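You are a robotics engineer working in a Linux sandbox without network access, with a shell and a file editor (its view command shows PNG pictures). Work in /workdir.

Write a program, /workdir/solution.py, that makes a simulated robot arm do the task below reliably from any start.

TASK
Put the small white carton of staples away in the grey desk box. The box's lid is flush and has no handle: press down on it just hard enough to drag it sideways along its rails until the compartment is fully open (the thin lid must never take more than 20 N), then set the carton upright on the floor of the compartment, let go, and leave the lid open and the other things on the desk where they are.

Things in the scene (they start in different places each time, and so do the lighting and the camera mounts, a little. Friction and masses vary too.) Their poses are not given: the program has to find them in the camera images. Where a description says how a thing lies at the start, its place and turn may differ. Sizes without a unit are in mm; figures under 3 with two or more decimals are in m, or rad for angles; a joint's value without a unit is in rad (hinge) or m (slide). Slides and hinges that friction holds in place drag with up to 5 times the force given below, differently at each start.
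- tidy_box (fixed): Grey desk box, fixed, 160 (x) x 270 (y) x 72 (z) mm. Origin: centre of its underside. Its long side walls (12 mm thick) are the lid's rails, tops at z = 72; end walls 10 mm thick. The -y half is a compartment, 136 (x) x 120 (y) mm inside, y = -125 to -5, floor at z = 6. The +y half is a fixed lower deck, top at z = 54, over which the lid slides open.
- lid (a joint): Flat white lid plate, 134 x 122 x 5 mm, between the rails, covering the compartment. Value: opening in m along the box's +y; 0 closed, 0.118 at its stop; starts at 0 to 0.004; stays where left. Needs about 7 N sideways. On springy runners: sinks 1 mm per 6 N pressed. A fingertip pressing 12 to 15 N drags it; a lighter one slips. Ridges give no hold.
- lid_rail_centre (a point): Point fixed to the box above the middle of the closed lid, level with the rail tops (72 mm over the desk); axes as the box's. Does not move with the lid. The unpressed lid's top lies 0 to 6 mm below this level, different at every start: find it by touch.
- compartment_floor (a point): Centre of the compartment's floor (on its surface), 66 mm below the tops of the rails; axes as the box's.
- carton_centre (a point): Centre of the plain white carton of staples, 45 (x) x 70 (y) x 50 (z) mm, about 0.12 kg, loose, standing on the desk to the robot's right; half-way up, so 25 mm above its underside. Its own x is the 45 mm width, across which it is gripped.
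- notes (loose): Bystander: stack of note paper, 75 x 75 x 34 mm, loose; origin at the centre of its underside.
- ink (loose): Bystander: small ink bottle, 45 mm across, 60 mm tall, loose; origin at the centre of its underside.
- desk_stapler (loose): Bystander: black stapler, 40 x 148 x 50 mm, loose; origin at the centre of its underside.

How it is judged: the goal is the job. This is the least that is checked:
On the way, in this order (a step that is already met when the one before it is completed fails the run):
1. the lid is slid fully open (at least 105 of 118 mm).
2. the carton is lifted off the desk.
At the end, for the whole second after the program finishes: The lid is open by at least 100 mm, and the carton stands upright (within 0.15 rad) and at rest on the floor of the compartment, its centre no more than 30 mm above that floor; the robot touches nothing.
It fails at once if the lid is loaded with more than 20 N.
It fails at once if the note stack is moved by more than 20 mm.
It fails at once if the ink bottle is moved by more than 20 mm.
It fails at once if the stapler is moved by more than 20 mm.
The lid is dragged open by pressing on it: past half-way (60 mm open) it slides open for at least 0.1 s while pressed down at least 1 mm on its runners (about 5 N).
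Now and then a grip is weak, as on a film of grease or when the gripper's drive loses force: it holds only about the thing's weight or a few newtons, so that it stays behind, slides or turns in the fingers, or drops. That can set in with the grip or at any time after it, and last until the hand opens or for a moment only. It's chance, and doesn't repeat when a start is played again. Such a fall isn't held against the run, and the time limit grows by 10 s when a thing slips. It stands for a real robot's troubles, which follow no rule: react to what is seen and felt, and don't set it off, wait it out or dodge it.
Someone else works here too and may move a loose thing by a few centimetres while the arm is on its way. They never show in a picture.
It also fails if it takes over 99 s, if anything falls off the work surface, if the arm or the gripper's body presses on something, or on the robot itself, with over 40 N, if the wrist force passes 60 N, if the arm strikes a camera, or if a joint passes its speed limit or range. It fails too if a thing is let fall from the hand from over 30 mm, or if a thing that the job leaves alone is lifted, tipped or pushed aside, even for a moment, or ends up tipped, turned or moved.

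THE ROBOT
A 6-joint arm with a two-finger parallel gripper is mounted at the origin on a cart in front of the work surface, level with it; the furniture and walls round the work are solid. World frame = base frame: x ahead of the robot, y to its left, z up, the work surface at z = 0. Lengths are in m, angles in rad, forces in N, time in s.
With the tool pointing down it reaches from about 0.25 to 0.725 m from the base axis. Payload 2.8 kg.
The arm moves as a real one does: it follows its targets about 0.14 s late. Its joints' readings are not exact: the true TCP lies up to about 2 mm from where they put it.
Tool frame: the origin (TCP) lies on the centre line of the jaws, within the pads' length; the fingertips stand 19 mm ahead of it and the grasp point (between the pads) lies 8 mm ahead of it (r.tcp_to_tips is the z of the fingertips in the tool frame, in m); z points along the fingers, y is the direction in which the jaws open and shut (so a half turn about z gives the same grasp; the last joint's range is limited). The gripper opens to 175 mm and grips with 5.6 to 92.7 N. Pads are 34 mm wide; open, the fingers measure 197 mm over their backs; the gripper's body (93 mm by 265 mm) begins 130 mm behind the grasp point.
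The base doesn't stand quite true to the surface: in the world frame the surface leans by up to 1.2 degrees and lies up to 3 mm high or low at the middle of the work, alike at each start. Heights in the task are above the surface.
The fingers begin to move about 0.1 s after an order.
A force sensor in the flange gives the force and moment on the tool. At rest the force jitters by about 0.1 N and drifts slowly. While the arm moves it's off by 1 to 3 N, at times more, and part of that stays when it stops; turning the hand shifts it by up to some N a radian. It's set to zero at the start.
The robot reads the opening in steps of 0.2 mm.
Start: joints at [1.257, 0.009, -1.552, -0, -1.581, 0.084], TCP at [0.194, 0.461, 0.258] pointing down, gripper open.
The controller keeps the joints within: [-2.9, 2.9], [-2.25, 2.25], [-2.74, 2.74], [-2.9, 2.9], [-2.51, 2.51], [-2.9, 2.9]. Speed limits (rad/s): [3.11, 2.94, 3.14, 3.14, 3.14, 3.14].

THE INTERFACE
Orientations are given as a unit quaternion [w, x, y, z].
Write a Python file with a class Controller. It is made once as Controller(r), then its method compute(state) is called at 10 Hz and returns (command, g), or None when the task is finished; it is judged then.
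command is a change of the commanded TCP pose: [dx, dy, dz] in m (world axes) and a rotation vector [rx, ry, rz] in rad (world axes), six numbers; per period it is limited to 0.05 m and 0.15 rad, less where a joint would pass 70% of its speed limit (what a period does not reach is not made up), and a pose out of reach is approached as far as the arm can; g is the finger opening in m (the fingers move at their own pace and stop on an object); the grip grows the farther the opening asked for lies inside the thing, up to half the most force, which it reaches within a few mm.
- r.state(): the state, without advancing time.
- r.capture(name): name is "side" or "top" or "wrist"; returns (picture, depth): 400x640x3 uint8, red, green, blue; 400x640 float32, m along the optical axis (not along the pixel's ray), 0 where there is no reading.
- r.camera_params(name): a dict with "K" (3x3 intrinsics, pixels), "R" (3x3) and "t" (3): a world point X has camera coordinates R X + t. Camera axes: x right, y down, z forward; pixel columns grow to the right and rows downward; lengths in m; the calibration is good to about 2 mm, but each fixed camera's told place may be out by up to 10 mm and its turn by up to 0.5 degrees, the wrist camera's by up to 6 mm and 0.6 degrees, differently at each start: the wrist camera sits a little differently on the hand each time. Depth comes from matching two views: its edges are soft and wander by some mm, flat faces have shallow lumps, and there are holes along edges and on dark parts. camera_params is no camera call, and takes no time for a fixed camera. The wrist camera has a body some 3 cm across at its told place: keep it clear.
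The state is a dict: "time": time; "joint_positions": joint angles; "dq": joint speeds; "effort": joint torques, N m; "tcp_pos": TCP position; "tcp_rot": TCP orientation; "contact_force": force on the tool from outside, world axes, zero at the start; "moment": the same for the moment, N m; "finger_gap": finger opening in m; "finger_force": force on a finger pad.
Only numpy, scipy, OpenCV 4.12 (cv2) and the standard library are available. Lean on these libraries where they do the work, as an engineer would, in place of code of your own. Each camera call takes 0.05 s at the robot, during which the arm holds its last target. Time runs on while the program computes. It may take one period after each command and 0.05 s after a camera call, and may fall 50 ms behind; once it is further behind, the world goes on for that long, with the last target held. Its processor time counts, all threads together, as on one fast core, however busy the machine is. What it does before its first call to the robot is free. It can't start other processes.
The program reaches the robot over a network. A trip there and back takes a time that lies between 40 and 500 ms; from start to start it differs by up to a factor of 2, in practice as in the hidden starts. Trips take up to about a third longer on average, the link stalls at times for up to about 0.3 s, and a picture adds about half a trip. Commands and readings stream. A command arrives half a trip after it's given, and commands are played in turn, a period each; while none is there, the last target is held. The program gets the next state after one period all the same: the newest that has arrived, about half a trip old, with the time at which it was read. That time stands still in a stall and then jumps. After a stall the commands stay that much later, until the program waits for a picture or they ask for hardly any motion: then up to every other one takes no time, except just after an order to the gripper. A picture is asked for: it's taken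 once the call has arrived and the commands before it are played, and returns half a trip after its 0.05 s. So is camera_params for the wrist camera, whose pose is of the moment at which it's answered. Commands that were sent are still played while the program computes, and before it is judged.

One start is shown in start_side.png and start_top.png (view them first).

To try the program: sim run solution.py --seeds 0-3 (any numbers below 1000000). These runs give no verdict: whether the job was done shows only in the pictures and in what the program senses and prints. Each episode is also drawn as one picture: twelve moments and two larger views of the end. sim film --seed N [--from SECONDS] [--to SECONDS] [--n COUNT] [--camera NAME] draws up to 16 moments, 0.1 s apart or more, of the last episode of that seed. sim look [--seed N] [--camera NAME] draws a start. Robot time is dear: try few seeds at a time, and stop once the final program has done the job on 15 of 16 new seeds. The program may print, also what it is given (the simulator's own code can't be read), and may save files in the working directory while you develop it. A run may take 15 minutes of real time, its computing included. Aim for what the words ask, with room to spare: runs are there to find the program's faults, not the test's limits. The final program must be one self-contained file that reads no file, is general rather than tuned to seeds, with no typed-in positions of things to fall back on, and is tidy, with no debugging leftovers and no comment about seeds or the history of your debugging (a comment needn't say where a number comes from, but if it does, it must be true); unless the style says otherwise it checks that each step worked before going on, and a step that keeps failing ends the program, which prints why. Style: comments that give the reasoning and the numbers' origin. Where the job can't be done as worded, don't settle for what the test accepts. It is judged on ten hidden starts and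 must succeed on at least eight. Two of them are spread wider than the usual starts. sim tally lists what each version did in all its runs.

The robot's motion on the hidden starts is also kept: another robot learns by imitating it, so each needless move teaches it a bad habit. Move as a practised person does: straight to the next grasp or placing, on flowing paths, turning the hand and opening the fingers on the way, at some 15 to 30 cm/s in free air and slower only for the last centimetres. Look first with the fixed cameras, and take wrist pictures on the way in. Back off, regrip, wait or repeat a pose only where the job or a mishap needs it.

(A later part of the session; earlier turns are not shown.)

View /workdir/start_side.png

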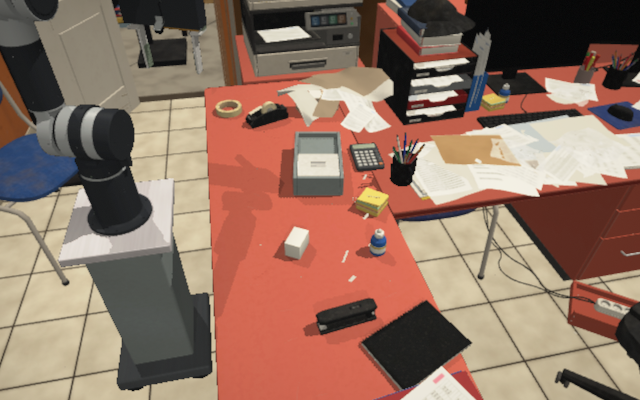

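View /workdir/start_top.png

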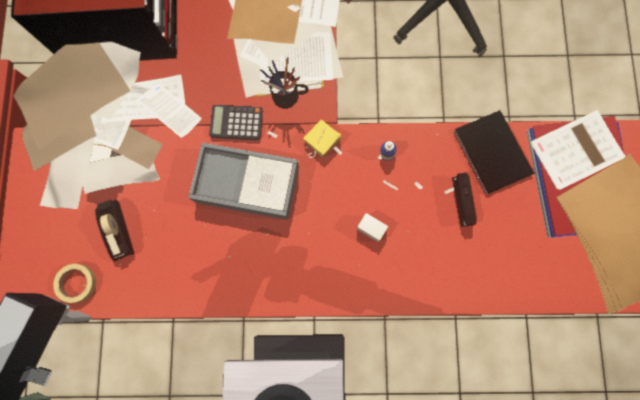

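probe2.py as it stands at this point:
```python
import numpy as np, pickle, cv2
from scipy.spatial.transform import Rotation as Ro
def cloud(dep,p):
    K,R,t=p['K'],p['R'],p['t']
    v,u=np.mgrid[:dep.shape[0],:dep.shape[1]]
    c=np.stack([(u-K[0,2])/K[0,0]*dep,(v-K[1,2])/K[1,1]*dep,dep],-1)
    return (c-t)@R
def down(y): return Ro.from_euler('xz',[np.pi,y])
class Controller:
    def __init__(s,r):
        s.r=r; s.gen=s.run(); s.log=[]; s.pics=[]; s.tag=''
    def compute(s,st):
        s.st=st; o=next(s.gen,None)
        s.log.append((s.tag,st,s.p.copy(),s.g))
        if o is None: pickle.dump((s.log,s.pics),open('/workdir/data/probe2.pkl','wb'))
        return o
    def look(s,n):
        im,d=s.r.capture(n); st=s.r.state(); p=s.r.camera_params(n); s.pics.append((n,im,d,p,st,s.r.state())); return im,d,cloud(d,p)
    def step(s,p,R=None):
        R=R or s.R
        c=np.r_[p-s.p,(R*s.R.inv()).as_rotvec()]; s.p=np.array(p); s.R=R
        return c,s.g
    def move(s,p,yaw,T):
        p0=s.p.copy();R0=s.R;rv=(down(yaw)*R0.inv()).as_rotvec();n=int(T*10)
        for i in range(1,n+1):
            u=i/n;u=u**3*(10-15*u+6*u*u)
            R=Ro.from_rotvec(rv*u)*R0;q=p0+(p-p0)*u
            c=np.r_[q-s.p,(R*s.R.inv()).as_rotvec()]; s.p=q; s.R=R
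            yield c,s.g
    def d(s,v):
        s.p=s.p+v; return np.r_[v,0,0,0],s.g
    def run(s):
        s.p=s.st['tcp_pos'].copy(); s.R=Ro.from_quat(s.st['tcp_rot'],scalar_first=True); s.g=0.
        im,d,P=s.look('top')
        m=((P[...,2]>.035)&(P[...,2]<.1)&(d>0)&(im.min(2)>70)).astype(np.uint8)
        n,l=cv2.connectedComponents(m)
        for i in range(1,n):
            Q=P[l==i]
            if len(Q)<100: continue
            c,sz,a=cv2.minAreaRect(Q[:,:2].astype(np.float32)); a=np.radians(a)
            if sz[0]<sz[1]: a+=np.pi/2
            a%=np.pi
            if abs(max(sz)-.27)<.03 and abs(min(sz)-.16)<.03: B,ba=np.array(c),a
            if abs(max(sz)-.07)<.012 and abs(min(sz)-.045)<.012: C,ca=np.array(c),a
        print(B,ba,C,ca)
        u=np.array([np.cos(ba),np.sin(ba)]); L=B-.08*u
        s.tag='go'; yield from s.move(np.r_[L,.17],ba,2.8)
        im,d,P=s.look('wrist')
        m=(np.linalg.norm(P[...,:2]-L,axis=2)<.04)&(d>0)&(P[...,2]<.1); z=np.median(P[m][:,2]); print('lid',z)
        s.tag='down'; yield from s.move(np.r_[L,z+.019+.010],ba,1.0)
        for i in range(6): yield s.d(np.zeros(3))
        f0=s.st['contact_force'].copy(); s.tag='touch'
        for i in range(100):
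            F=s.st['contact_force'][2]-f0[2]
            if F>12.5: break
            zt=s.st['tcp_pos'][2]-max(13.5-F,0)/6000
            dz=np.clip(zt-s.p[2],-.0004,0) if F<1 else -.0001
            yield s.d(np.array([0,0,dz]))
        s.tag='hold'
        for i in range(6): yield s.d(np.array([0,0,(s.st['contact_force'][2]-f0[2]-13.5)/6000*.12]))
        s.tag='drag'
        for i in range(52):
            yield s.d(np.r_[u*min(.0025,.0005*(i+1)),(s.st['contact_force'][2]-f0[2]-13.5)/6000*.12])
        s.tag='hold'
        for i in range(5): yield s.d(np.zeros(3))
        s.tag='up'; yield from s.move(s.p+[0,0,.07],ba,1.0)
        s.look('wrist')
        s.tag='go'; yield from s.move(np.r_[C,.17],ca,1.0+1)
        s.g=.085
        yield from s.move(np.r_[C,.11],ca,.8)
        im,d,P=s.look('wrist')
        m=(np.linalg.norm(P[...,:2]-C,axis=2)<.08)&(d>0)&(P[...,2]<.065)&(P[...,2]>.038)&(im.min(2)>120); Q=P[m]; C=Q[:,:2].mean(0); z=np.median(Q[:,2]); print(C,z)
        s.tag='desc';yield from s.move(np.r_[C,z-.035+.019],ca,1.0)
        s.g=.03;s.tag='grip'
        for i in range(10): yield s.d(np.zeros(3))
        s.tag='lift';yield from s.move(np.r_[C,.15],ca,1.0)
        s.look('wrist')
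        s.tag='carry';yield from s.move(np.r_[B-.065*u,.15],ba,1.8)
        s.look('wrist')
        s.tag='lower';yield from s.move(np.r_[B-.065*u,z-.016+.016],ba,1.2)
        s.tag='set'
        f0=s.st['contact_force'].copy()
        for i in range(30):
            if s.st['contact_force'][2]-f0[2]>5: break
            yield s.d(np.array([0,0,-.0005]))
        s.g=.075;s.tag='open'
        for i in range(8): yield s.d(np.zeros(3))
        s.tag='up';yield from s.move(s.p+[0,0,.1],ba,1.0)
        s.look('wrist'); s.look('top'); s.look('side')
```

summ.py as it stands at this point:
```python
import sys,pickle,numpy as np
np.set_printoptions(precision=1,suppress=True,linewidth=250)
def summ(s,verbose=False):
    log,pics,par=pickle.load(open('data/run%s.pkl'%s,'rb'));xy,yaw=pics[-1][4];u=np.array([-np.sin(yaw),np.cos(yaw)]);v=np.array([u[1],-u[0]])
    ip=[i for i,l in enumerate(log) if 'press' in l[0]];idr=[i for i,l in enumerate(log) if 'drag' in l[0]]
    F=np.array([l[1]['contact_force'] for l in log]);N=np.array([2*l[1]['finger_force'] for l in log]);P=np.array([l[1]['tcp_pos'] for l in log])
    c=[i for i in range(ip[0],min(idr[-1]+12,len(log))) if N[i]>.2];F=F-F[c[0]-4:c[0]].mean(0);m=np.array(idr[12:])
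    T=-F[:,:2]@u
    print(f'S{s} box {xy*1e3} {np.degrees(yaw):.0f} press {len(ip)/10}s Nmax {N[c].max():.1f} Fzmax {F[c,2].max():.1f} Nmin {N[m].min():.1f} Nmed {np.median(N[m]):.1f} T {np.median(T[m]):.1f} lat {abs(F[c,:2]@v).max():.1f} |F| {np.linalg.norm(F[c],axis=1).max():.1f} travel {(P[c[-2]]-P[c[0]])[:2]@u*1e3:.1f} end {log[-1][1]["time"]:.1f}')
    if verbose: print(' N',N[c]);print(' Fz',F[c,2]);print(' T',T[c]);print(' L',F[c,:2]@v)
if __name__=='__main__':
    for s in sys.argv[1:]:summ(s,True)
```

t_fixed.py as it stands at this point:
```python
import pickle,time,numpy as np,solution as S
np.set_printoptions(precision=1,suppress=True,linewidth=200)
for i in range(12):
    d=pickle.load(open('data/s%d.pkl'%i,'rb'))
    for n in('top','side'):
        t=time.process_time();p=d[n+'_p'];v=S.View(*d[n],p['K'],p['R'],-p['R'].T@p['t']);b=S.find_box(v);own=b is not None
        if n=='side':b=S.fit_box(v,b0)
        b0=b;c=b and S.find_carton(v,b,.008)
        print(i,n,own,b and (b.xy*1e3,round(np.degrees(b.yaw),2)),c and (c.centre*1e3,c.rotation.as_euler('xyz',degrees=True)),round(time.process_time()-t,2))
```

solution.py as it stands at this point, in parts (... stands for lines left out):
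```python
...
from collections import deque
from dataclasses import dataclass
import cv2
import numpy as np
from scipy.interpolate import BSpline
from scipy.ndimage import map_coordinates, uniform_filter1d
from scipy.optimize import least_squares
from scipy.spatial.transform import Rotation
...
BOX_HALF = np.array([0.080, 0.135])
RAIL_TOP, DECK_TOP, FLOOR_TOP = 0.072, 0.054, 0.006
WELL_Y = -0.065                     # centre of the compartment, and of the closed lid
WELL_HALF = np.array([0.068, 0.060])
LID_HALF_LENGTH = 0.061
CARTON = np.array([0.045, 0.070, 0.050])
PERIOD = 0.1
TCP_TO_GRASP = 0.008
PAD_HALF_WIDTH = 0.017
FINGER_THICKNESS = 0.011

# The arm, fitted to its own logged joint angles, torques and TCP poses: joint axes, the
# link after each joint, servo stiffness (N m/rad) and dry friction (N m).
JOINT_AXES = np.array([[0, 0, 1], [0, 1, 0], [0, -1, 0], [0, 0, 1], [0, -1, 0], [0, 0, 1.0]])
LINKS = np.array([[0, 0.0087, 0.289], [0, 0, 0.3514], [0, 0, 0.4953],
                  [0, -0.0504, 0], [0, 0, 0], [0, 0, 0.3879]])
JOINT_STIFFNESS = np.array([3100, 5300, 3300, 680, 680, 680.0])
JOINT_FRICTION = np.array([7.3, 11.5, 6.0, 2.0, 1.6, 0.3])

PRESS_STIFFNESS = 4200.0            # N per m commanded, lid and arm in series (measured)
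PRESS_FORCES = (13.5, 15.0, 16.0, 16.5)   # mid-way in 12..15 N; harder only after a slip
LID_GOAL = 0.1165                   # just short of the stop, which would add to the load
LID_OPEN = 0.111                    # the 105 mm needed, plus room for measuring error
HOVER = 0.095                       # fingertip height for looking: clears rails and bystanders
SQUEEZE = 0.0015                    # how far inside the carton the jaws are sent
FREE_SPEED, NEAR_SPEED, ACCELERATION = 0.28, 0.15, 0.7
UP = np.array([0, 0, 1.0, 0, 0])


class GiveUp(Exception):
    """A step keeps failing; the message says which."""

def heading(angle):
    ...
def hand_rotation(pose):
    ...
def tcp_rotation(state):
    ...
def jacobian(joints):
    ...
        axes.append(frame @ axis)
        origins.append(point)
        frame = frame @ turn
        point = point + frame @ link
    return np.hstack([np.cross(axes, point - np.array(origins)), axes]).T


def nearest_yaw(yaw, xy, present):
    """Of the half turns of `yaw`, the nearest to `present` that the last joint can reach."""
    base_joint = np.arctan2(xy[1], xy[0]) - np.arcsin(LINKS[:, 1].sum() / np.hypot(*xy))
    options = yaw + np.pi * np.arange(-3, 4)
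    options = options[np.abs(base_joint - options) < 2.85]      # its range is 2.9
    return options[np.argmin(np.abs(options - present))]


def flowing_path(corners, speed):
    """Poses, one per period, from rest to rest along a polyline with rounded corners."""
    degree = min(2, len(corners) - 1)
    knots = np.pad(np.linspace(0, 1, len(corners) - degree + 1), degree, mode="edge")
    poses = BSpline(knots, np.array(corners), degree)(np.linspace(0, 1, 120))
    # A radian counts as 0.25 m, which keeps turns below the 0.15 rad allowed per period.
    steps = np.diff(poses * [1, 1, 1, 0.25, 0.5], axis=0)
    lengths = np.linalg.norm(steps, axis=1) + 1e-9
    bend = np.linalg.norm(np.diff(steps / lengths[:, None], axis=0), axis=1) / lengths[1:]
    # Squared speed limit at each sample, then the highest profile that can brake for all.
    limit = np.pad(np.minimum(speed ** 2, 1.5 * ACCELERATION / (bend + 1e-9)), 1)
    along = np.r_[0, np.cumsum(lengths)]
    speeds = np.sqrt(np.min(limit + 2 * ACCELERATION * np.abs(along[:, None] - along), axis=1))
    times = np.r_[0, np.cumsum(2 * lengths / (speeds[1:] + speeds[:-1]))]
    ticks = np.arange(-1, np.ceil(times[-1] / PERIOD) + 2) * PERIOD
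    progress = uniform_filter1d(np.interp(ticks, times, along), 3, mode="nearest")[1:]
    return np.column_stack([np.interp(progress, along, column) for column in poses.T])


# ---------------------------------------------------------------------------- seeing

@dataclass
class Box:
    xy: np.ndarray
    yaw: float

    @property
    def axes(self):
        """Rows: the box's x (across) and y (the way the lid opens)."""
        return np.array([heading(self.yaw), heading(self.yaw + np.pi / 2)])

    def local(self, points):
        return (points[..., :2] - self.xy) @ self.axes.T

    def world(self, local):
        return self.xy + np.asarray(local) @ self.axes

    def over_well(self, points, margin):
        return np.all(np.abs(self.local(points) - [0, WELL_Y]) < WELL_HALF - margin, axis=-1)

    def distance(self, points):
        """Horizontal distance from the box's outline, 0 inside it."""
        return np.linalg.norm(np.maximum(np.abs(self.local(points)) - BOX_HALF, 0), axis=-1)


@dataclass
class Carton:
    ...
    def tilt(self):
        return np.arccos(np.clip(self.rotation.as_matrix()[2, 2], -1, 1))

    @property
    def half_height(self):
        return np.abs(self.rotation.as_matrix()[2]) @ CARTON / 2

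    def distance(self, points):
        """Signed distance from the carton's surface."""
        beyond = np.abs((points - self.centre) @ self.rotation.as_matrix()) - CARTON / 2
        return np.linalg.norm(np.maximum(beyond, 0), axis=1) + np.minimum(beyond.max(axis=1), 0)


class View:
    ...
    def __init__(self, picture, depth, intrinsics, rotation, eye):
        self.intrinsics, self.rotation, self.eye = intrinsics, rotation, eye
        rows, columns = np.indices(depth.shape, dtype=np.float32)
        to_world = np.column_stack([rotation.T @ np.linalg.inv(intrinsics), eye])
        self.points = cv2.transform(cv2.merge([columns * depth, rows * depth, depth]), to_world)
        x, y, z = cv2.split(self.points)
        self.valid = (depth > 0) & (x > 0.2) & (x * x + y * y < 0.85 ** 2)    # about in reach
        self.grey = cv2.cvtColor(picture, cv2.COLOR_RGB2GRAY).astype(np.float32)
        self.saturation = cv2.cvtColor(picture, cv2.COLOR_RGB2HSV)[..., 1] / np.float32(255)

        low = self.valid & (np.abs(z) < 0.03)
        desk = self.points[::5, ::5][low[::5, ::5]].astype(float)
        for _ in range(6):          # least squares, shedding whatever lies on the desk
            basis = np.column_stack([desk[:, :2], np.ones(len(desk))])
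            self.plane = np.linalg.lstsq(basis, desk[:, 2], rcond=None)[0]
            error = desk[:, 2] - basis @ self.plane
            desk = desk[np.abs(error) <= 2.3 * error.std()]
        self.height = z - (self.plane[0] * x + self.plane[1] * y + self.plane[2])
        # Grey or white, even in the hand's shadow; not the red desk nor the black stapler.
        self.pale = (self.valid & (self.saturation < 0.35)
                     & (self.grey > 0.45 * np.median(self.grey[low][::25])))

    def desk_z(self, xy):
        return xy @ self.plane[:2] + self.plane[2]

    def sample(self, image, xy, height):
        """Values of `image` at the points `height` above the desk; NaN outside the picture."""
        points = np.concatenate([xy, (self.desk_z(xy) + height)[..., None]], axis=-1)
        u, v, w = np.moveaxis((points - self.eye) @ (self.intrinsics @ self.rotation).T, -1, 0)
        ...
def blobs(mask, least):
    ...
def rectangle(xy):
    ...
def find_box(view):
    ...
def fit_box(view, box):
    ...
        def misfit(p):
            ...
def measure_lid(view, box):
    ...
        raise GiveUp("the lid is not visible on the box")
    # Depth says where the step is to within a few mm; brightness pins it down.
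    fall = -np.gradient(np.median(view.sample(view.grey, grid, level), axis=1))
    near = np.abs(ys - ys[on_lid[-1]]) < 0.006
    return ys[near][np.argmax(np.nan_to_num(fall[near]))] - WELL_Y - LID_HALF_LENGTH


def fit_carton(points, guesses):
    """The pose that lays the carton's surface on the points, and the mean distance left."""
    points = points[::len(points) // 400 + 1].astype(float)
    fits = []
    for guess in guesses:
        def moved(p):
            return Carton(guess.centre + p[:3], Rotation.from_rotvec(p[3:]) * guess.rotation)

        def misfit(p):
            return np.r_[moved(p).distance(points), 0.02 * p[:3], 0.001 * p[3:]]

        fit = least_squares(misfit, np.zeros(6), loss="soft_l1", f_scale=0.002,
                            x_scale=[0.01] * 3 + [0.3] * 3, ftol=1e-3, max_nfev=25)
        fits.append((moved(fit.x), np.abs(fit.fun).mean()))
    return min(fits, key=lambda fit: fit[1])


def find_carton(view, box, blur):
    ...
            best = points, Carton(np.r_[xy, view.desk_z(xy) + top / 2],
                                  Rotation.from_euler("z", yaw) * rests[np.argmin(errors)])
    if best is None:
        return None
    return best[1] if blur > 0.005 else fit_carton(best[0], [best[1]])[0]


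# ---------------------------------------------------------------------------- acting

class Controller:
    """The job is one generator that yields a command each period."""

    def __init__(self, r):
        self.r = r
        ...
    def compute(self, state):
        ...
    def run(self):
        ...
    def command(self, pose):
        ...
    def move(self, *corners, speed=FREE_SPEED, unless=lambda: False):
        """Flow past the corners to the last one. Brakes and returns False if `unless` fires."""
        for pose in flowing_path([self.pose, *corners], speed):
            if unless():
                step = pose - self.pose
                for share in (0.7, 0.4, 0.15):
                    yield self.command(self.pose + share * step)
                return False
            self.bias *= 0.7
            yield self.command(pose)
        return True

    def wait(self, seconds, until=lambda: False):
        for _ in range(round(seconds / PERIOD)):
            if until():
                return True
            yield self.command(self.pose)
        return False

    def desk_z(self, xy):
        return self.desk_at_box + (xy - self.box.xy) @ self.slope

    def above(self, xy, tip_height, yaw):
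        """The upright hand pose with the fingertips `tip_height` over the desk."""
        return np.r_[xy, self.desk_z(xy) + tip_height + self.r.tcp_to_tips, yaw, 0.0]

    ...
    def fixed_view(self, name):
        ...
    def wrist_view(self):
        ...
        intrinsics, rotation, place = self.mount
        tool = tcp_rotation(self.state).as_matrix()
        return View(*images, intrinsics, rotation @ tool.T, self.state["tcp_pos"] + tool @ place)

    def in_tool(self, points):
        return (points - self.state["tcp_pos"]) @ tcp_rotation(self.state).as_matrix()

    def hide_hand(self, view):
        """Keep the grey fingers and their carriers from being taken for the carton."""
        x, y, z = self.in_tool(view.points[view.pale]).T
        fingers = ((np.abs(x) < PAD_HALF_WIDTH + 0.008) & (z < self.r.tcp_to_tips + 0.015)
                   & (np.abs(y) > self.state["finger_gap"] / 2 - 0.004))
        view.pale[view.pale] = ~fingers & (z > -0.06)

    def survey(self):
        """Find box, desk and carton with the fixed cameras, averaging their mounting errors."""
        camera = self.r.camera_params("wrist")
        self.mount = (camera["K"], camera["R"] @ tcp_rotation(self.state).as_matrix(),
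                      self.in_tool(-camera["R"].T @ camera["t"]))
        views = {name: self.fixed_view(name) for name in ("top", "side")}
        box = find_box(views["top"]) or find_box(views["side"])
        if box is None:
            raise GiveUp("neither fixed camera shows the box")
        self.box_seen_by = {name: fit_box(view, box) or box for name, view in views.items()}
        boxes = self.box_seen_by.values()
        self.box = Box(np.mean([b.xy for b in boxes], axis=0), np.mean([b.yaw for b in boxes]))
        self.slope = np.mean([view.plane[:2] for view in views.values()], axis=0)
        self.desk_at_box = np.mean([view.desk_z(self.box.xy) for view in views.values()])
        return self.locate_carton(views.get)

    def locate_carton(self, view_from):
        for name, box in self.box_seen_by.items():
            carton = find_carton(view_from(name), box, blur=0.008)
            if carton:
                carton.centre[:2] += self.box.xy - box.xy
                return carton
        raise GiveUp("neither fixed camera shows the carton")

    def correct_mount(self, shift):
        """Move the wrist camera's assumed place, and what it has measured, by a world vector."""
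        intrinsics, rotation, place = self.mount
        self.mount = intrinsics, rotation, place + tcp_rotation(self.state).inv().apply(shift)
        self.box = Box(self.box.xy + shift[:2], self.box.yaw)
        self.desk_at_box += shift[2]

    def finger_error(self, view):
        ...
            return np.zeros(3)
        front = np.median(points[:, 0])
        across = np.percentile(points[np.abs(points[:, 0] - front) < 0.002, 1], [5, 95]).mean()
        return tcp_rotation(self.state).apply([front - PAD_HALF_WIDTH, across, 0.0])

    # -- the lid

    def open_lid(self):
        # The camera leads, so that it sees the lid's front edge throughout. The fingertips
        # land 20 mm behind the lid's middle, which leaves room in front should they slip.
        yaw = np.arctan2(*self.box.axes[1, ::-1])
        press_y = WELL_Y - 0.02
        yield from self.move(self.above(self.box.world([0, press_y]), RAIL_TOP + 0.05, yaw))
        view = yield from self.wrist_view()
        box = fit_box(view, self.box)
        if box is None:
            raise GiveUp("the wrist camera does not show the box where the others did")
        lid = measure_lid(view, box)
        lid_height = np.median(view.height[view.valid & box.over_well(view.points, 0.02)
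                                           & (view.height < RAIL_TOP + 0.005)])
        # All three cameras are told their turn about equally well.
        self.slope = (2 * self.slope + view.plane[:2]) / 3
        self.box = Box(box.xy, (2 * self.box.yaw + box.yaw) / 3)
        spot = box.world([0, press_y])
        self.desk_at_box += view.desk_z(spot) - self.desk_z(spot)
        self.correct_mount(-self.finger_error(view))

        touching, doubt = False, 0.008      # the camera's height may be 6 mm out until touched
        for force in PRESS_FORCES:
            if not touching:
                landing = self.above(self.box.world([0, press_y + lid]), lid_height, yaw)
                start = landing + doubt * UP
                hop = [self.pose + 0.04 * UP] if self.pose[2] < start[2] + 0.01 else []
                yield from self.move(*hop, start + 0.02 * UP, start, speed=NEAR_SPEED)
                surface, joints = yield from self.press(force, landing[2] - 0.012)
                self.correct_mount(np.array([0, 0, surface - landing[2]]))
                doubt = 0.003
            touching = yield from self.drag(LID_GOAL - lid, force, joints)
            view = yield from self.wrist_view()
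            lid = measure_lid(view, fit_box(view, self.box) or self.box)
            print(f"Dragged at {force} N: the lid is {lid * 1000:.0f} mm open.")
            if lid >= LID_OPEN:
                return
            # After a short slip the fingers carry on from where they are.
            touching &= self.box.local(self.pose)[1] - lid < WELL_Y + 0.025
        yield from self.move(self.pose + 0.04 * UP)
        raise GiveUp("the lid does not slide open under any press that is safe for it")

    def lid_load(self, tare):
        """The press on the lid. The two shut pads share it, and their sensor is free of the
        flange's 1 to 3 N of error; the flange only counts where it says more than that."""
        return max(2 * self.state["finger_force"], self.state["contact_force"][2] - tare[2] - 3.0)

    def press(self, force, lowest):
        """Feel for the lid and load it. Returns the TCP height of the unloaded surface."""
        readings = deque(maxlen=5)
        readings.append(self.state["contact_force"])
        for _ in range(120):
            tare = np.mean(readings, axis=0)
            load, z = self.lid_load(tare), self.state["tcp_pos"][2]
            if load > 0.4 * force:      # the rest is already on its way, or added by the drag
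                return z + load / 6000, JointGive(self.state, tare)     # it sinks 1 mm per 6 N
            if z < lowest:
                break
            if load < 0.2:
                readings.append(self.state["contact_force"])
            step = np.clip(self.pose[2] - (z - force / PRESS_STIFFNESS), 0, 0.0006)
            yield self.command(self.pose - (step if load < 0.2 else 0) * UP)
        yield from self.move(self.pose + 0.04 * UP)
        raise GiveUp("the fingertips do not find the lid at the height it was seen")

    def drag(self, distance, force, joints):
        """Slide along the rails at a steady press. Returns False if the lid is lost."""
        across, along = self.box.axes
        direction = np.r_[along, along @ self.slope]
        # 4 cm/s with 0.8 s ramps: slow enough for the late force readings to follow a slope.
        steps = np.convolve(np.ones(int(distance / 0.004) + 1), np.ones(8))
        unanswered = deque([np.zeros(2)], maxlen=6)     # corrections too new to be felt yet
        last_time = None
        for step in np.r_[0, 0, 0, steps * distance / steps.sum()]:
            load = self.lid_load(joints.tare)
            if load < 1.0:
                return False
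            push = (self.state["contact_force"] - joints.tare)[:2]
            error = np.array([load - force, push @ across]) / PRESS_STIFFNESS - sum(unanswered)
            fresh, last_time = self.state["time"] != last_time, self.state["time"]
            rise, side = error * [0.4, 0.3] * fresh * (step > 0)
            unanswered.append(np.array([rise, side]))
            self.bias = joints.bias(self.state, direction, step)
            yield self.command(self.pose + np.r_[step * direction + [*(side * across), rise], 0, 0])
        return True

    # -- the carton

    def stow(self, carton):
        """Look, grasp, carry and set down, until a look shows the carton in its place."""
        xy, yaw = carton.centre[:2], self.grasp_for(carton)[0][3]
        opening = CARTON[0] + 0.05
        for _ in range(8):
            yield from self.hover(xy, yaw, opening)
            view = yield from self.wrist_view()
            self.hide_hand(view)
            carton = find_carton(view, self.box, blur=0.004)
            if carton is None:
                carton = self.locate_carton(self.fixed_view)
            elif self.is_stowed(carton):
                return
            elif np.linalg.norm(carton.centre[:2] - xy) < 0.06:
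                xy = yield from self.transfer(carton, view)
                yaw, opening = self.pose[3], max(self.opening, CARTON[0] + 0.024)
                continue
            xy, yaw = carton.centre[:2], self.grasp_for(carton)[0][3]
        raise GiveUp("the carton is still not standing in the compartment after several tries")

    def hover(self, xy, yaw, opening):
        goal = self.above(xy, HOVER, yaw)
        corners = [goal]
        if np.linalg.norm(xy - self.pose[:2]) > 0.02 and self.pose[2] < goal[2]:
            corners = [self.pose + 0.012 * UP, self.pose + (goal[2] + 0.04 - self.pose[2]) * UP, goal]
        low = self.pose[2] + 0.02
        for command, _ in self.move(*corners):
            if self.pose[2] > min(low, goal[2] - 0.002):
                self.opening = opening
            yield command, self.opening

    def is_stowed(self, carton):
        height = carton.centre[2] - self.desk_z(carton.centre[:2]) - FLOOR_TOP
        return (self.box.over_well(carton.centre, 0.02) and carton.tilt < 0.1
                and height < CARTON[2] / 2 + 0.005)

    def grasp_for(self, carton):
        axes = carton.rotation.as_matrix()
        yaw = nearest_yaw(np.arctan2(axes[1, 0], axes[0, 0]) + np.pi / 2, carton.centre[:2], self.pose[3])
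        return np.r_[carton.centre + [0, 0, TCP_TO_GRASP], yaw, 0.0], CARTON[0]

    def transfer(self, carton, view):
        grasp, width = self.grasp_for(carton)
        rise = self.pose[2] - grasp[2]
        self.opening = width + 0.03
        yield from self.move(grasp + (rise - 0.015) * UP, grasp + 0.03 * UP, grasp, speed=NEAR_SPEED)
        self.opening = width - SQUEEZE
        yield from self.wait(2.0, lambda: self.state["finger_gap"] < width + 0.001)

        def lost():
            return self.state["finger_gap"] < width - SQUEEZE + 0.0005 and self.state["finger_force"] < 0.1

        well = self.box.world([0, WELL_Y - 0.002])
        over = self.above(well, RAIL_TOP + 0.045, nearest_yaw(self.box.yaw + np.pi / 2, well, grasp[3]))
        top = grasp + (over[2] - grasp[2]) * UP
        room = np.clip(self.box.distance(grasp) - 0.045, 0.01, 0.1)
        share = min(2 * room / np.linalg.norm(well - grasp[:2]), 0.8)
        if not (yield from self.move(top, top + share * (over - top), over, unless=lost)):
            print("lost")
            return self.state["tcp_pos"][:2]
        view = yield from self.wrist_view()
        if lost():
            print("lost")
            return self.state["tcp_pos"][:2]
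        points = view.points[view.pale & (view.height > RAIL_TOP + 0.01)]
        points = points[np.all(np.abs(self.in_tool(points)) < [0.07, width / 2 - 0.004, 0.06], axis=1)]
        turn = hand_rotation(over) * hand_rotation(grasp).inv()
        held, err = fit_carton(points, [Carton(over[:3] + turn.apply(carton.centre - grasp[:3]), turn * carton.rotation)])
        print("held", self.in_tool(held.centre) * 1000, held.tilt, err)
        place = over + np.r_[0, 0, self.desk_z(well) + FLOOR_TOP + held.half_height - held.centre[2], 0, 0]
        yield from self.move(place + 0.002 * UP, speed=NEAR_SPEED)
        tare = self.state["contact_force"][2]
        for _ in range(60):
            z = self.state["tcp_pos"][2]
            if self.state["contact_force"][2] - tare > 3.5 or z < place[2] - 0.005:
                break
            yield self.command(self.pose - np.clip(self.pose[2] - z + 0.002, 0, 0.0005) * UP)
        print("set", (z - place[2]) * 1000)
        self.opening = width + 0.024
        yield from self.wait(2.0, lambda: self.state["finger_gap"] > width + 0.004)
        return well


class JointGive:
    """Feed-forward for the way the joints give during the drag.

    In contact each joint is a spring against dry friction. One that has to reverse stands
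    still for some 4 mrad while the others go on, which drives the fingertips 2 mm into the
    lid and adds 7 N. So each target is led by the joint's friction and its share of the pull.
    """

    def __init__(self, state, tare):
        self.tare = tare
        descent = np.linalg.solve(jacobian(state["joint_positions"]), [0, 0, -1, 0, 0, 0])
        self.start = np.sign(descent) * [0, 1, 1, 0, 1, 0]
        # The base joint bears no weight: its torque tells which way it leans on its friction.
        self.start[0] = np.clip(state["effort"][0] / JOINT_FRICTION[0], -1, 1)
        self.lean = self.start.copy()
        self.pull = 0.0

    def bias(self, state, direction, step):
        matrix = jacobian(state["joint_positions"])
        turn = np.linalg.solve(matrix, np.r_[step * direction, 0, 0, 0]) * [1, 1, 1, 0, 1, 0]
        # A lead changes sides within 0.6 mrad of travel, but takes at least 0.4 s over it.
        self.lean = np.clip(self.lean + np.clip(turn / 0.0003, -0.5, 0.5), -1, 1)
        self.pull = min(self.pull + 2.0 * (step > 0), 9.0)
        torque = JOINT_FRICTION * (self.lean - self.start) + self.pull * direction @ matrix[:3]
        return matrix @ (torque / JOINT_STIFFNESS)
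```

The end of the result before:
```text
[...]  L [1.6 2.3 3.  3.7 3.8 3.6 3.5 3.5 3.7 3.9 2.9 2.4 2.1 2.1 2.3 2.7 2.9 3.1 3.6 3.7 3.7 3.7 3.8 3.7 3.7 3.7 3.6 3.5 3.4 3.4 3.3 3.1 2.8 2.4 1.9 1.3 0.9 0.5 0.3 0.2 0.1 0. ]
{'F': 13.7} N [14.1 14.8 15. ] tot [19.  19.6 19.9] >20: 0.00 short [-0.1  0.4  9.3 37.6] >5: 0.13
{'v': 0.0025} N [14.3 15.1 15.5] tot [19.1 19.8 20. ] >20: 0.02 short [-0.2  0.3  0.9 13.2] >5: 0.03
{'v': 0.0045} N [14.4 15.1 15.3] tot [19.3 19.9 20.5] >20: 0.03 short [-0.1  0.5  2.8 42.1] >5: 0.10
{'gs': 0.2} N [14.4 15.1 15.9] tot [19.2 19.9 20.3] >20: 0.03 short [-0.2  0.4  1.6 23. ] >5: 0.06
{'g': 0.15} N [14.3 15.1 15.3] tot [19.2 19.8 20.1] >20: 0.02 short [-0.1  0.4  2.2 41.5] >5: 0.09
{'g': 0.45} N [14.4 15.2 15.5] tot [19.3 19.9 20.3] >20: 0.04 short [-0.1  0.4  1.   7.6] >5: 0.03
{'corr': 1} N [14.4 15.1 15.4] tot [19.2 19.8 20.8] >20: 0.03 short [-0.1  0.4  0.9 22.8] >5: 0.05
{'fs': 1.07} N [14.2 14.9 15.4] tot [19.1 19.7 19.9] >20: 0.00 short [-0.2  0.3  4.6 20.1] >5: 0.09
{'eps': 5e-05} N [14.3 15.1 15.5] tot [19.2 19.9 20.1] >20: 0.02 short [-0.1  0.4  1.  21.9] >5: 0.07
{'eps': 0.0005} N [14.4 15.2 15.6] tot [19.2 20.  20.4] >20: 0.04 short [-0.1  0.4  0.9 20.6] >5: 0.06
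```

```bash
cd /workdir; cp solution.py v1.py; python3 - <<'E'
s=open('solution.py').read()
def between(a,b,new):
    global s
    i=s.index(a); j=s.index(b,i) if b else len(s)
    s=s[:i]+new+s[j:]
def rep(a,b):
    global s
    assert s.count(a)==1,a
    s=s.replace(a,b)

rep("JOINT_FRICTION = np.array([7.3, 11.5, 6.0, 2.0, 1.6, 0.3])\n","""JOINT_FRICTION = np.array([7.4, 11.8, 6.3, 2.0, 1.65, 0.3])
HEIGHT_OFFSET = 0.00075             # on the way down the TCP settles this far over its target
WRIST_REACH = 0.82                  # from the shoulder; at 0.85 the elbow is straight and flips
""")
between("PRESS_STIFFNESS =","UP = np","""# Logged drags needed a 12.5 N pull at a fingertip friction of 1.0, so a lighter press slips,
# while above 15.6 N press and pull together pass the lid's 20 N. Harder only after a slip.
PRESS_FORCES = (13.9, 14.4, 15.0, 15.5)
LID_STIFFNESS = 6000.0              # it sinks 1 mm per 6 N
LID_GOAL = 0.1165                   # just short of the stop, which would add to the load
LID_OPEN = 0.111                    # the 105 mm needed, plus room for measuring error
HOVER = 0.095                       # fingertip height for looking: clears rails and bystanders
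SQUEEZE = 0.005                     # jaws sent this far into the carton: firm, and a loss shows
FREE_SPEED, NEAR_SPEED, ACCELERATION = 0.28, 0.15, 0.7
""")
rep("def nearest_yaw(",'''def press_stiffness(joints):
    """Newtons of press per metre commanded: the lid's runners and the joints in series."""
    linear = jacobian(joints)[:3]
    arm = np.linalg.inv(linear / JOINT_STIFFNESS @ linear.T)[2, 2]
    return 1 / (1 / LID_STIFFNESS + 1 / arm)


def within_reach(pose):
    wrist = pose[:3] - hand_rotation(pose).apply(LINKS[5])
    return np.linalg.norm(wrist - LINKS[0]) < WRIST_REACH


def nearest_yaw(''')
rep("# ---------------------------------------------------------------------------- seeing",'''class JointGive:
    """Feed-forward for the way the joints give during a drag.

    In contact each joint is a spring against dry friction. One that has to reverse stands
    still for some 4 mrad while the others go on, which drives the fingertips into the lid
    (7 N extra, measured). So each target is led by the joint's friction and its part of the pull.
    """

    def __init__(self, state):
        self.joints = state["joint_positions"].copy()
        descent = np.linalg.solve(jacobian(self.joints), [0, 0, -1, 0, 0, 0])
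        # Which way each joint leans on its friction, from -1 to 1. The three pitch joints
        # have just lowered the hand; the base joint bears no weight, so its torque tells.
        self.start = np.sign(descent) * [0, 1, 1, 0, 1, 0]
        self.start[0] = np.clip(state["effort"][0] / JOINT_FRICTION[0], -1, 1)
        self.lean = self.start.copy()
        self.periods = 0

    def bias(self, direction, step):
        """The TCP offset (shift, rotation vector) to go with the next step of the drag."""
        matrix = jacobian(self.joints)
        rates = np.linalg.solve(matrix, np.r_[direction, 0, 0, 0]) * [1, 1, 1, 0, 1, 0]
        self.joints += step * rates     # planned angles: the readings would switch leads late
        # A lead changes sides within 0.4 mrad of joint travel, and does so before moving off.
        turn = np.clip(max(step, 0.002) * rates / 0.0002, -1, 1)
        self.lean = np.clip(self.lean + turn, -1, 1)
        pull = min(6.0 * self.periods, 11.0)        # taken up in 0.2 s, to just under 12.5 N
        self.periods += 1
        torque = JOINT_FRICTION * (self.lean - self.start) + pull * direction @ matrix[:3]
        return matrix @ (torque / JOINT_STIFFNESS)


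# ---------------------------------------------------------------------------- seeing''')
between("    @property\n    def tilt","    def distance(self, points):\n        \"\"\"Signed",'''    @property
    def axes(self):
        """Rows: the carton's own x, y and z."""
        return self.rotation.as_matrix().T

    @property
    def bottom(self):
        return self.centre[2] - np.abs(self.axes[:, 2]) @ CARTON / 2

    def lean(self, yaw):
        """The pitch at which a hand with this yaw is square to the carton's top."""
        top = self.axes[2]
        return np.arctan2(-top[:2] @ heading(yaw), top[2])

    def carried(self, start, end):
        """The carton after a hand that holds it has gone from one pose to another."""
        turn = hand_rotation(end) * hand_rotation(start).inv()
        return Carton(end[:3] + turn.apply(self.centre - start[:3]), turn * self.rotation)

''')
rep("@ self.rotation.as_matrix()) - CARTON","@ self.axes.T) - CARTON")
rep("        rows, columns = np.indices","        depth = cv2.medianBlur(depth, 5)        # removes stray readings and pinholes\n        rows, columns = np.indices")
between("def fit_carton","# ---------------------------------------------------------------------------- acting",'''def carton_blobs(view, box, blur):
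    """Pale, raised regions apart from the box, as large as the carton in some attitude, as
    (points, an upright carton in their place); the most carton-like first. `blur` is how
    far this camera's depth strays at an edge."""
    mask = view.pale & (view.height > 0.022) & (view.height < RAIL_TOP + CARTON[1])
    points = view.points[mask]
    mask[mask] = ((box.distance(points) > blur) | box.over_well(points, blur + 0.004)
                  | (view.height[mask] > RAIL_TOP + 2 * blur))
    found = []
    for blob in blobs(cv2.morphologyEx(np.uint8(mask), cv2.MORPH_OPEN, np.ones((5, 5))), 120):
        points = view.points[blob]
        xy, sides, yaw = rectangle(points[:, :2])
        top = np.percentile(view.height[blob], 75)
        # From above the carton covers 45 x 50 mm at least and its 97 mm diagonal at most;
        # the ink bottle's white cap is smaller than that and sheets of paper are larger.
        if sides[0] > 0.036 and 0.043 < sides[1] < 0.1 and top > 0.036:
            unlike = np.abs(CARTON - [*sides, top]).sum()
            centre = np.r_[xy, view.desk_z(xy) + top - CARTON[2] / 2]
            found.append((unlike, points, Carton(centre, Rotation.from_euler("z", yaw))))
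    return [entry[1:] for entry in sorted(found, key=lambda entry: entry[0])]


def fit_carton(points, guess, turn):
    """Lay the carton's surface on the points, starting from `guess` turned about its own
    axes by `turn`. Returns the carton and the mean distance left."""
    points = points[::len(points) // 400 + 1].astype(float)
    start = guess.rotation * Rotation.from_rotvec(turn)

    def moved(p):
        return Carton(guess.centre + p[:3], Rotation.from_rotvec(p[3:]) * start)

    def misfit(p):                  # the weak pull to the start holds what the points leave open
        return np.r_[moved(p).distance(points), 0.02 * p[:3], 0.001 * p[3:]]

    fit = least_squares(misfit, np.zeros(6), loss="soft_l1", f_scale=0.002,
                        x_scale=[0.01] * 3 + [0.3] * 3, ftol=1e-3, max_nfev=25)
    return moved(fit.x), np.abs(fit.fun).mean()


def measure_carton(view, box):
    """The carton's pose in a wrist picture, however it lies, or None."""
    # Upright comes first; after a fall it may lean, stand on an end or lie on a side.
    turns = np.radians([[0, 0, 0], [90, 0, 0], [0, 90, 0], [30, 0, 0], [-30, 0, 0],
                        [60, 0, 0], [-60, 0, 0], [0, 45, 0], [0, -45, 0]])
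    for points, guess in carton_blobs(view, box, blur=0.004):
        best, least = None, 0.015
        for turn in turns:
            carton, misfit = fit_carton(points, guess, turn)
            # One face fits several attitudes, but only the true one rests on something.
            supports = np.array([FLOOR_TOP * box.over_well(carton.centre, 0), RAIL_TOP - 0.002])
            gap = np.abs(carton.bottom - view.desk_z(carton.centre[:2]) - supports).min()
            if 5 * misfit + gap < least:
                best, least = carton, 5 * misfit + gap
            if least < 0.005:       # as good as the depth allows
                break
        if best:
            return top_side_up(best, box)
    return None


def top_side_up(carton, box):
    """The plain carton's top and bottom look alike, so take the upper one for the top. If
    it has fallen right over, most likely off a wall of the box, its top points away from that."""
    outward = carton.centre[:2] - box.world([0, WELL_Y])
    away = -outward if box.over_well(carton.centre, 0) else outward
    if carton.axes[2] @ np.r_[0.25 * away, np.linalg.norm(away)] < 0:
        return Carton(carton.centre, carton.rotation * Rotation.from_euler("x", np.pi))
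    return carton


''')
rep('''        for pose in flowing_path([self.pose''','''        if not all(within_reach(corner) for corner in corners):
            raise GiveUp("the next pose is out of the arm's reach")
        for pose in flowing_path([self.pose''')
rep("            self.bias *= 0.7\n","            self.bias *= 0.7        # what a drag left of it fades as the fingers lift\n")
rep('''    def wait(self, seconds, until=lambda: False):
''','''    def wait(self, seconds, until=lambda: False):
        """Hold the pose; True as soon as `until` fires, False if the time runs out."""
''')
rep('''    def desk_z(self, xy):
        return self.desk_at''','''    def feel_down(self, lead, lowest, until):
        """Creep down with the target at most `lead` below the last reading, which caps the
        force at lead x stiffness. False if the TCP reaches `lowest` before `until` fires."""
        for _ in range(100):
            z = self.state["tcp_pos"][2]
            if until():
                return True
            if z < lowest:
                break
            room = self.pose[2] + HEIGHT_OFFSET - (z - lead)
            yield self.command(self.pose - np.clip(room, 0, lead / 4) * UP)
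        return False

    def desk_z(self, xy):
        return self.desk_at''')
between("    def hide_hand","    def survey",'''    def hide_hand(self, view):
        """Keep the grey fingers and their carriers from being taken for things on the desk."""
        high = view.valid & (view.points[..., 2] > self.state["tcp_pos"][2] - 0.04)
        x, y, z = self.in_tool(view.points[high]).T
        fingers = ((np.abs(x) < PAD_HALF_WIDTH + 0.012)
                   & (np.abs(y) > self.state["finger_gap"] / 2 - 0.004))
        view.valid[high] = ~fingers & (z > -0.06)
        view.pale &= view.valid

''')
between("    def locate_carton","    def correct_mount",'''    def locate_carton(self, view_from):
        """The carton's rough place, from the first fixed camera that shows it within reach."""
        for name, box in self.box_seen_by.items():
            for _, carton in carton_blobs(view_from(name), box, blur=0.008):
                carton.centre[:2] += self.box.xy - box.xy       # this camera's error at the box
                if within_reach(self.above(carton.centre[:2], HOVER, 0.0)):
                    return carton
        raise GiveUp("neither fixed camera shows the carton within reach")

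''')
between("    def open_lid",None,'''    def open_lid(self):
        # The camera leads, so that it sees the lid's front edge throughout. The fingertips
        # land 20 mm behind the lid's middle, which leaves room in front should they slip.
        yaw = np.arctan2(*self.box.axes[1, ::-1])
        press_y = WELL_Y - 0.02
        yield from self.move(self.above(self.box.world([0, press_y]), RAIL_TOP + 0.05, yaw))
        lid, lid_height = self.measure_box((yield from self.wrist_view()))

        touching, doubt = False, 0.007      # the camera's height may be 6 mm out until touched
        for force in PRESS_FORCES:
            if not touching:
                landing = self.above(self.box.world([0, press_y + lid]), lid_height, yaw)
                hop = [self.pose + 0.04 * UP] if self.pose[2] < landing[2] + 0.02 else []
                yield from self.move(*hop, landing + 0.03 * UP, landing + doubt * UP,
                                     speed=NEAR_SPEED)
                tare = yield from self.press(force, landing[2])
                give, doubt = JointGive(self.state), 0.003
            touching = yield from self.drag(LID_GOAL - lid, force, tare, give)
            view = yield from self.wrist_view()
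            lid = measure_lid(view, fit_box(view, self.box) or self.box)
            print(f"Dragged at {force} N: the lid is {lid * 1000:.0f} mm open.")
            if lid >= LID_OPEN:
                return
            # After a short slip the fingers carry on from where they are.
            touching &= self.box.local(self.pose)[1] - lid < WELL_Y + 0.025
        yield from self.move(self.pose + 0.04 * UP)
        raise GiveUp("the lid does not slide open under any press that is safe for it")

    def measure_box(self, view):
        """Refine box and desk from above the shut lid. Returns the lid's opening and height."""
        box = fit_box(view, self.box)
        if box is None:
            raise GiveUp("the wrist camera does not show the box where the others did")
        edge = measure_lid(view, box)
        # The lid starts 0 to 4 mm open. Any excess is an error in the box's place, whose
        # near end the hand may hide.
        lid = np.clip(edge, 0, 0.004)
        on_lid = view.valid & (view.height > DECK_TOP) & (view.height < RAIL_TOP + 0.005)
        lid_height = np.median(view.height[on_lid][box.over_well(view.points[on_lid], 0.02)])
        # All three cameras are told their turn about equally well, so angles are averaged.
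        self.slope = (2 * self.slope + view.plane[:2]) / 3
        self.box = Box(box.world([0, edge - lid]), (2 * self.box.yaw + box.yaw) / 3)
        self.desk_at_box += view.desk_z(self.pose[:2]) - self.desk_z(self.pose[:2])
        self.correct_mount(-self.finger_error(view))
        return lid, lid_height

    def lid_load(self, tare):
        """The press on the lid. The two shut pads share it, and their sensor is free of the
        flange's 1 to 3 N of error; the flange only counts where it says more than that."""
        return max(2 * self.state["finger_force"], self.state["contact_force"][2] - tare[2] - 3.0)

    def press(self, force, expected):
        """Feel for the lid near the TCP height `expected`, and load it with `force`.
        Returns the flange's reading from just before the touch."""
        readings = deque([self.state["contact_force"]], maxlen=5)

        def touched():
            if self.lid_load(np.mean(readings, axis=0)) > 1.0:
                return True
            readings.append(self.state["contact_force"])
            return False

        stiffness = press_stiffness(self.state["joint_positions"])
        if not (yield from self.feel_down(0.85 * force / stiffness, expected - 0.012, touched)):
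            yield from self.move(self.pose + 0.04 * UP)
            raise GiveUp("the fingertips do not find the lid at the height it was seen")
        tare = np.mean(readings, axis=0)
        surface = self.state["tcp_pos"][2] + self.lid_load(tare) / LID_STIFFNESS
        self.correct_mount(np.array([0, 0, surface - expected]))
        target = surface - HEIGHT_OFFSET - force / stiffness
        yield self.command(self.pose + (target - self.pose[2]) * UP)
        return tare

    def drag(self, distance, force, tare, give):
        """Slide along the rails at a steady press. False if the fingertips run off the lid."""
        across, along = self.box.axes
        direction = np.r_[along, along @ self.slope]
        stiffness = press_stiffness(self.state["joint_positions"])
        # 3 cm/s with 0.8 s ramps: slow enough for the late force readings to follow a slope.
        # In the first 0.3 s the joints take up the pull.
        steps = np.r_[0, 0, 0, np.convolve(np.ones(int(distance / 0.003) + 1), np.ones(8))]
        unanswered = deque([np.zeros(2)], maxlen=5)     # corrections too new to be felt yet
        answered_at = self.state["time"] + 0.6          # when the press itself shows in full
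        for step in steps * distance / steps.sum():
            load = self.lid_load(tare)
            if load < 0.5:
                return False
            correction = np.zeros(2)                    # up, and across the rails
            if self.state["time"] > answered_at:        # a stalled reading is used only once
                answered_at = self.state["time"]
                side_load = (self.state["contact_force"] - tare)[:2] @ across
                error = np.array([load - force, side_load]) / stiffness - sum(unanswered)
                correction = error * [0.4, 0.1]
            unanswered.append(correction)
            self.bias = give.bias(direction, step)
            shift = step * direction + np.r_[correction[1] * across, correction[0]]
            yield self.command(self.pose + np.r_[shift, 0, 0])
        return True

    # -- the carton

    def stow(self, carton):
        """Look, grasp, carry and set down, until a look shows the carton in its place.
        After a slip or a drop the same loop starts again from where the carton was lost."""
        goal, opening = self.look_pose(carton), CARTON[0] + 0.04
        for _ in range(8):
            yield from self.hover(goal, opening)
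            view = yield from self.wrist_view()
            self.hide_hand(view)
            carton = measure_carton(view, self.box)
            if carton is None:
                goal, opening = self.look_pose(self.locate_carton(self.fixed_view)), 0.12
            elif self.is_stowed(carton):
                return
            elif np.linalg.norm(carton.centre[:2] - goal[:2]) > 0.06:
                goal = self.look_pose(carton)       # this far off, the hand may hide part of it
            else:
                xy = yield from self.transfer(carton, view)
                goal = self.above(xy, HOVER, nearest_yaw(self.pose[3], xy, self.pose[3]))
                opening = self.opening
        raise GiveUp("the carton is still not standing in the compartment after several tries")

    def look_pose(self, carton):
        xy, length = carton.centre[:2], carton.axes[1]
        return self.above(xy, HOVER, nearest_yaw(np.arctan2(*length[1::-1]), xy, self.pose[3]))

    def hover(self, goal, opening):
        """Go to a looking pose, rising clear first and opening the fingers once clear."""
        corners = [goal]
        if self.pose[2] < goal[2] - 0.005 and np.linalg.norm(goal[:2] - self.pose[:2]) > 0.02:
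            level = self.pose + (goal[2] - self.pose[2]) * UP
            corners = [(self.pose + level) / 2, level + 0.03 * UP, goal]
        for change, _ in self.move(*corners):
            if self.pose[2] > goal[2] - 0.005:
                self.opening = opening
            yield change, self.opening

    def is_stowed(self, carton):
        return (self.box.over_well(carton.centre, 0.015) and carton.axes[2, 2] > np.cos(0.1)
                and carton.bottom < self.desk_z(carton.centre[:2]) + FLOOR_TOP + 0.005)

    def transfer(self, carton, view):
        """One try at moving the carton into the box. Returns where to look for it next."""
        grasp, width, self.opening = self.plan_grasp(carton, view)

        def lost():
            return self.state["finger_gap"] < width - 0.6 * SQUEEZE

        done = ((yield from self.grip(grasp, width))
                and (yield from self.carry(carton, grasp, lost))
                and (yield from self.set_down(carton.carried(grasp, self.pose), width, lost)))
        if done:
            return self.pose[:2]
        print("The carton is not in the fingers: looking for it again.")
        self.opening = width + 0.04
        return self.state["tcp_pos"][:2]

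    def plan_grasp(self, carton, view):
        """Hand pose, gripped width and the widest opening that leaves the neighbours alone.
        The grip is across the 45 mm width, unless that is upright or hemmed in."""
        xy = carton.centre[:2]
        others = view.points[::2, ::2][(view.valid & (view.height > 0.012))[::2, ::2]]
        others = others[carton.distance(others) > 0.006]
        for jaw, width in zip(carton.axes[:2], CARTON):
            if abs(jaw[2]) > 0.5:
                continue
            yaw = nearest_yaw(np.arctan2(jaw[1], jaw[0]) + np.pi / 2, xy, self.pose[3])
            # A fallen carton is righted by leaning the hand with it now and against it in
            # the box. Up to 0.8 rad the gripper's body stays above the rails and bystanders.
            lean, most = carton.lean(yaw), WELL_PITCH if self.box.over_well(xy, 0) else 0.8
            pitch = np.clip(lean / 2, -most, most) if abs(lean) > 0.15 else 0.0
            grasp = np.r_[carton.centre, yaw, pitch]
            grasp[:3] -= hand_rotation(grasp).apply([0, 0, TCP_TO_GRASP])
            grasp[2] = max(grasp[2], carton.bottom + 0.033)     # pad corners 8 mm off the ground
            along = np.abs((others[:, :2] - xy) @ heading(yaw))
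            across = np.abs((others[:, :2] - xy) @ heading(yaw + np.pi / 2))
            across = across[(along < PAD_HALF_WIDTH + 0.005) & (across > width / 2)]
            for opening in width + np.array([0.04, 0.03, 0.02, 0.012]):
                if np.count_nonzero(across < opening / 2 + FINGER_THICKNESS + 0.005) < 12:
                    return grasp, width, opening
        raise GiveUp("there is no room for the fingers beside the carton")

    def bump_check(self):
        """A test for an upward push on the tool, well above the flange's error in motion."""
        tare = self.state["contact_force"][2]
        return lambda: self.state["contact_force"][2] - tare > 7.0

    def grip(self, grasp, width):
        lined_up = grasp + max(self.pose[2] - grasp[2] - 0.015, 0.04) * UP
        if not (yield from self.move(lined_up, grasp + 0.04 * UP, grasp, speed=NEAR_SPEED,
                                     unless=self.bump_check())):
            return False
        self.opening = width - SQUEEZE
        return (yield from self.wait(2.0, lambda: self.state["finger_gap"] < width + 0.002))

    def carry(self, carton, grasp, lost):
        """In one arc: up, over the wall and part of the way down into the compartment."""
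        well = self.box.world([0, PLACE_Y])
        # The carton clears the rails by 30 mm, in case it has slid or turned in the fingers.
        over = self.above(well, RAIL_TOP + 0.045,
                          nearest_yaw(self.box.yaw + np.pi / 2, well, grasp[3]))
        over[4] = self.level_pitch(carton, grasp)
        # The fingertips stop just short of where a carton would stand that has fallen in.
        low = over - (RAIL_TOP + 0.045 - FLOOR_TOP - CARTON[2] - 0.003) * UP
        top = grasp + max(over[2] - grasp[2], 0.02) * UP
        # A corner is rounded over half the way to the next: full height comes before the
        # wall, and the descent starts 45 mm before the compartment's middle.
        room = np.clip(self.box.distance(grasp) - 0.045, 0.01, 0.1)
        span = max(np.linalg.norm(well - grasp[:2]), 0.01)
        shares = min(2 * room / span, 0.5), max(1 - 0.09 / span, 0.55)
        between = [top + share * (over - top) for share in shares]
        return (yield from self.move(top, *between, over, low, unless=lost))

    @staticmethod
    def level_pitch(carton, pose):
        """The pitch that levels a carton held at `pose`, as far as the compartment allows."""
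        lean = carton.lean(pose[3])
        return np.clip(pose[4] - (lean if abs(lean) > 0.05 else 0.0), -WELL_PITCH, WELL_PITCH)

    def held_carton(self, view, expected, width):
        """How the carton really sits in the fingers, or None if it is not there."""
        points = view.points[view.pale & (view.height > FLOOR_TOP + 0.01)]
        points = points[np.all(np.abs(self.in_tool(points)) < [0.07, width / 2 - 0.003, 0.06], 1)]
        points = points[self.box.over_well(points, 0.012)
                        | (points[:, 2] > self.desk_z(self.pose[:2]) + RAIL_TOP + 0.006)]
        if len(points) < 500:
            return None
        jaw = expected.rotation.inv().apply(hand_rotation(self.pose).apply([0, 1, 0]))
        best, least = None, np.inf
        for angle in (0.0, 0.5, -0.5, 1.0, -1.0):       # it can only turn about the jaw axis
            carton, misfit = fit_carton(points, expected, angle * jaw)
            if misfit < least:
                best, least = carton, misfit
            if least < 0.001:
                break
        return best

    def set_down(self, expected, width, lost):
        """Check the carton's seat in the fingers, lower it until the floor is felt, let go."""
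        view = yield from self.wrist_view()
        carton = None if lost() else self.held_carton(view, expected, width)
        if carton is None:
            return False
        here = np.r_[self.state["tcp_pos"], self.pose[3:]]
        place = np.r_[here[:4], self.level_pitch(carton, here)]
        carton, well = carton.carried(here, place), self.box.world([0, PLACE_Y])
        place[:3] += [*(well - carton.centre[:2]), self.desk_z(well) + FLOOR_TOP - carton.bottom]

        tare, bumped = self.state["contact_force"][2], self.bump_check()
        yield from self.move(place + 0.001 * UP, speed=0.08, unless=lambda: lost() or bumped())
        # A weak grip slides instead of reporting the floor, so the search ends 4 mm on.
        yield from self.feel_down(0.0012, place[2] - 0.004,
                                  lambda: lost() or self.state["contact_force"][2] - tare > 3.0)
        self.opening = width + 0.024
        yield from self.wait(2.0, lambda: self.state["finger_gap"] > width + 0.004)
        return True
''')
rep("FREE_SPEED, NEAR","""PLACE_Y = WELL_Y - 0.002            # middle of the mouth: the open lid overhangs it by 4 mm
WELL_PITCH = 0.55                   # at this lean the fingers clear the compartment's rim by 1 cm
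FREE_SPEED, NEAR""")
open('solution.py','w').write(s)

w=open('wrap.txt').read()
w=w.replace("""        if o is None:
            f='r_%d.pkl'%(abs(s.r.par['top']['t'][0])*1e8); print(f,'slope',np.degrees(s.slope).round(2))
            _pk.dump((s.log,s.r.pics,s.r.par),open('/workdir/data/'+f,'wb'))
""","""        if len(s.log)==1:
            f='r_%d.pkl'%(abs(s.r.par['top']['t'][0])*1e8); print(f); s.f=open('/workdir/data/'+f,'wb')
        _pk.dump((s.log[-1],s.r.pics,s.r.par),s.f); s.f.flush(); s.r.pics=[]
""").replace("    def tamper","""    def held_carton(s,*a):
        c=super().held_carton(*a); print('held',c and ((s.in_tool(c.centre)*1e3).round(1),round(float(c.lean(s.pose[3])),3))); return c
    def is_stowed(s,c):
        print('t %.1f carton in box frame'%s.state['time'],(s.box.local(c.centre)*1e3).round(1),'bottom %.1f tilt %.3f'%((c.bottom-s.desk_z(c.centre[:2]))*1e3,np.arccos(c.axes[2,2]))); return super().is_stowed(c)
    def plan_grasp(s,*a):
        o=super().plan_grasp(*a)
        if o[2]<.084 or o[1]>.05 or o[0][4]: print('grasp',o)
        return o
    def tamper""")
open('wrap.txt','w').write(w)
E
cat > go.sh <<'E'
cd /workdir; cat solution.py wrap.txt $2 > dev.py; sim run dev.py --seeds $1 | tee run.log | sed 's/(forces smoothed.*limit)//' | grep -v -E "printed:|\.pkl"
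python3 - <<'P'
import re,os,summ,pickle
for s,f in re.findall(r'seed (\d+): .*?(r_\d+.pkl)',open('run.log').read(),re.S):
    h=open('data/'+f,'rb');log=[];pics=[]
    try:
        while 1:l,p,par=pickle.load(h);log.append(l);pics+=p
    except EOFError:pass
    os.remove('data/'+f);pickle.dump((log,pics,par),open('data/run%s.pkl'%s,'wb'))
    try:summ.summ(s)
    except Exception as e:print(s,e)
P
E
cat > t_fixed.py <<'E'
import pickle,time,glob,numpy as np,solution as S
np.set_printoptions(precision=1,suppress=True,linewidth=200)
class R: tcp_to_tips=.019
for i in range(12):
    d=pickle.load(open('data/s%d.pkl'%i,'rb'))
    for n in('top','side'):
        p=d[n+'_p'];v=S.View(*d[n],p['K'],p['R'],-p['R'].T@p['t']);b=S.find_box(v)
        print(i,n,b and b.xy*1e3,[(c.centre*1e3,S.rectangle(P[:,:2])[1]*1e3) for P,c in S.carton_blobs(v,b,.008)])
    P=v.points[(v.points[...,2]>.13)&(abs(v.points[...,1])<.3)&(v.points[...,0]>.6)&(d[n][1]>0)];print('  tall',P[np.argsort(P[:,0])[3]]*1e3)
for s in (2,3):
    log,pics,par=pickle.load(open('data/run%d.pkl'%s,'rb'))
    for n,o,st,m,b in pics[2:]:
        c=S.Controller(R);c.state=st;T=S.tcp_rotation(st).as_matrix();t=time.process_time();v=S.View(*o,m[0],m[1]@T.T,st['tcp_pos']+T@m[2]);b=S.Box(*b)
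        if st['finger_gap']<.01: f=S.fit_box(v,b);print(s,'lid',f.xy*1e3,np.degrees(f.yaw),S.measure_lid(v,f));continue
        c.hide_hand(v)
        for P,g in S.carton_blobs(v,b,.004):
            k,e=S.fit_carton(P,g,[0,0,0]);print(s,S.rectangle(P[:,:2])[1]*1e3,e*1e3,(k.bottom-v.desk_z(k.centre[:2]))*1e3,time.process_time()-t)
E
python3 t_fixed.py
```

```text
0 top [583.3   6.1] [(array([ 569.9, -355.5,   27.3]), array([45.5, 75.1]))]
0 side [571.5   7.5] [(array([ 556.6, -348.8,   19.4]), array([58.2, 88. ]))]
Traceback (most recent call last):
  File "/workdir/t_fixed.py", line 9, in <module>
    P=v.points[(v.points[...,2]>.13)&(abs(v.points[...,1])<.3)&(v.points[...,0]>.6)&(d[n][1]>0)];print('  tall',P[np.argsort(P[:,0])[3]]*1e3)
                                                                                                                  ~~~~~~~~~~~~~~~~~~^^^
IndexError: index 3 is out of bounds for axis 0 with size 0
```

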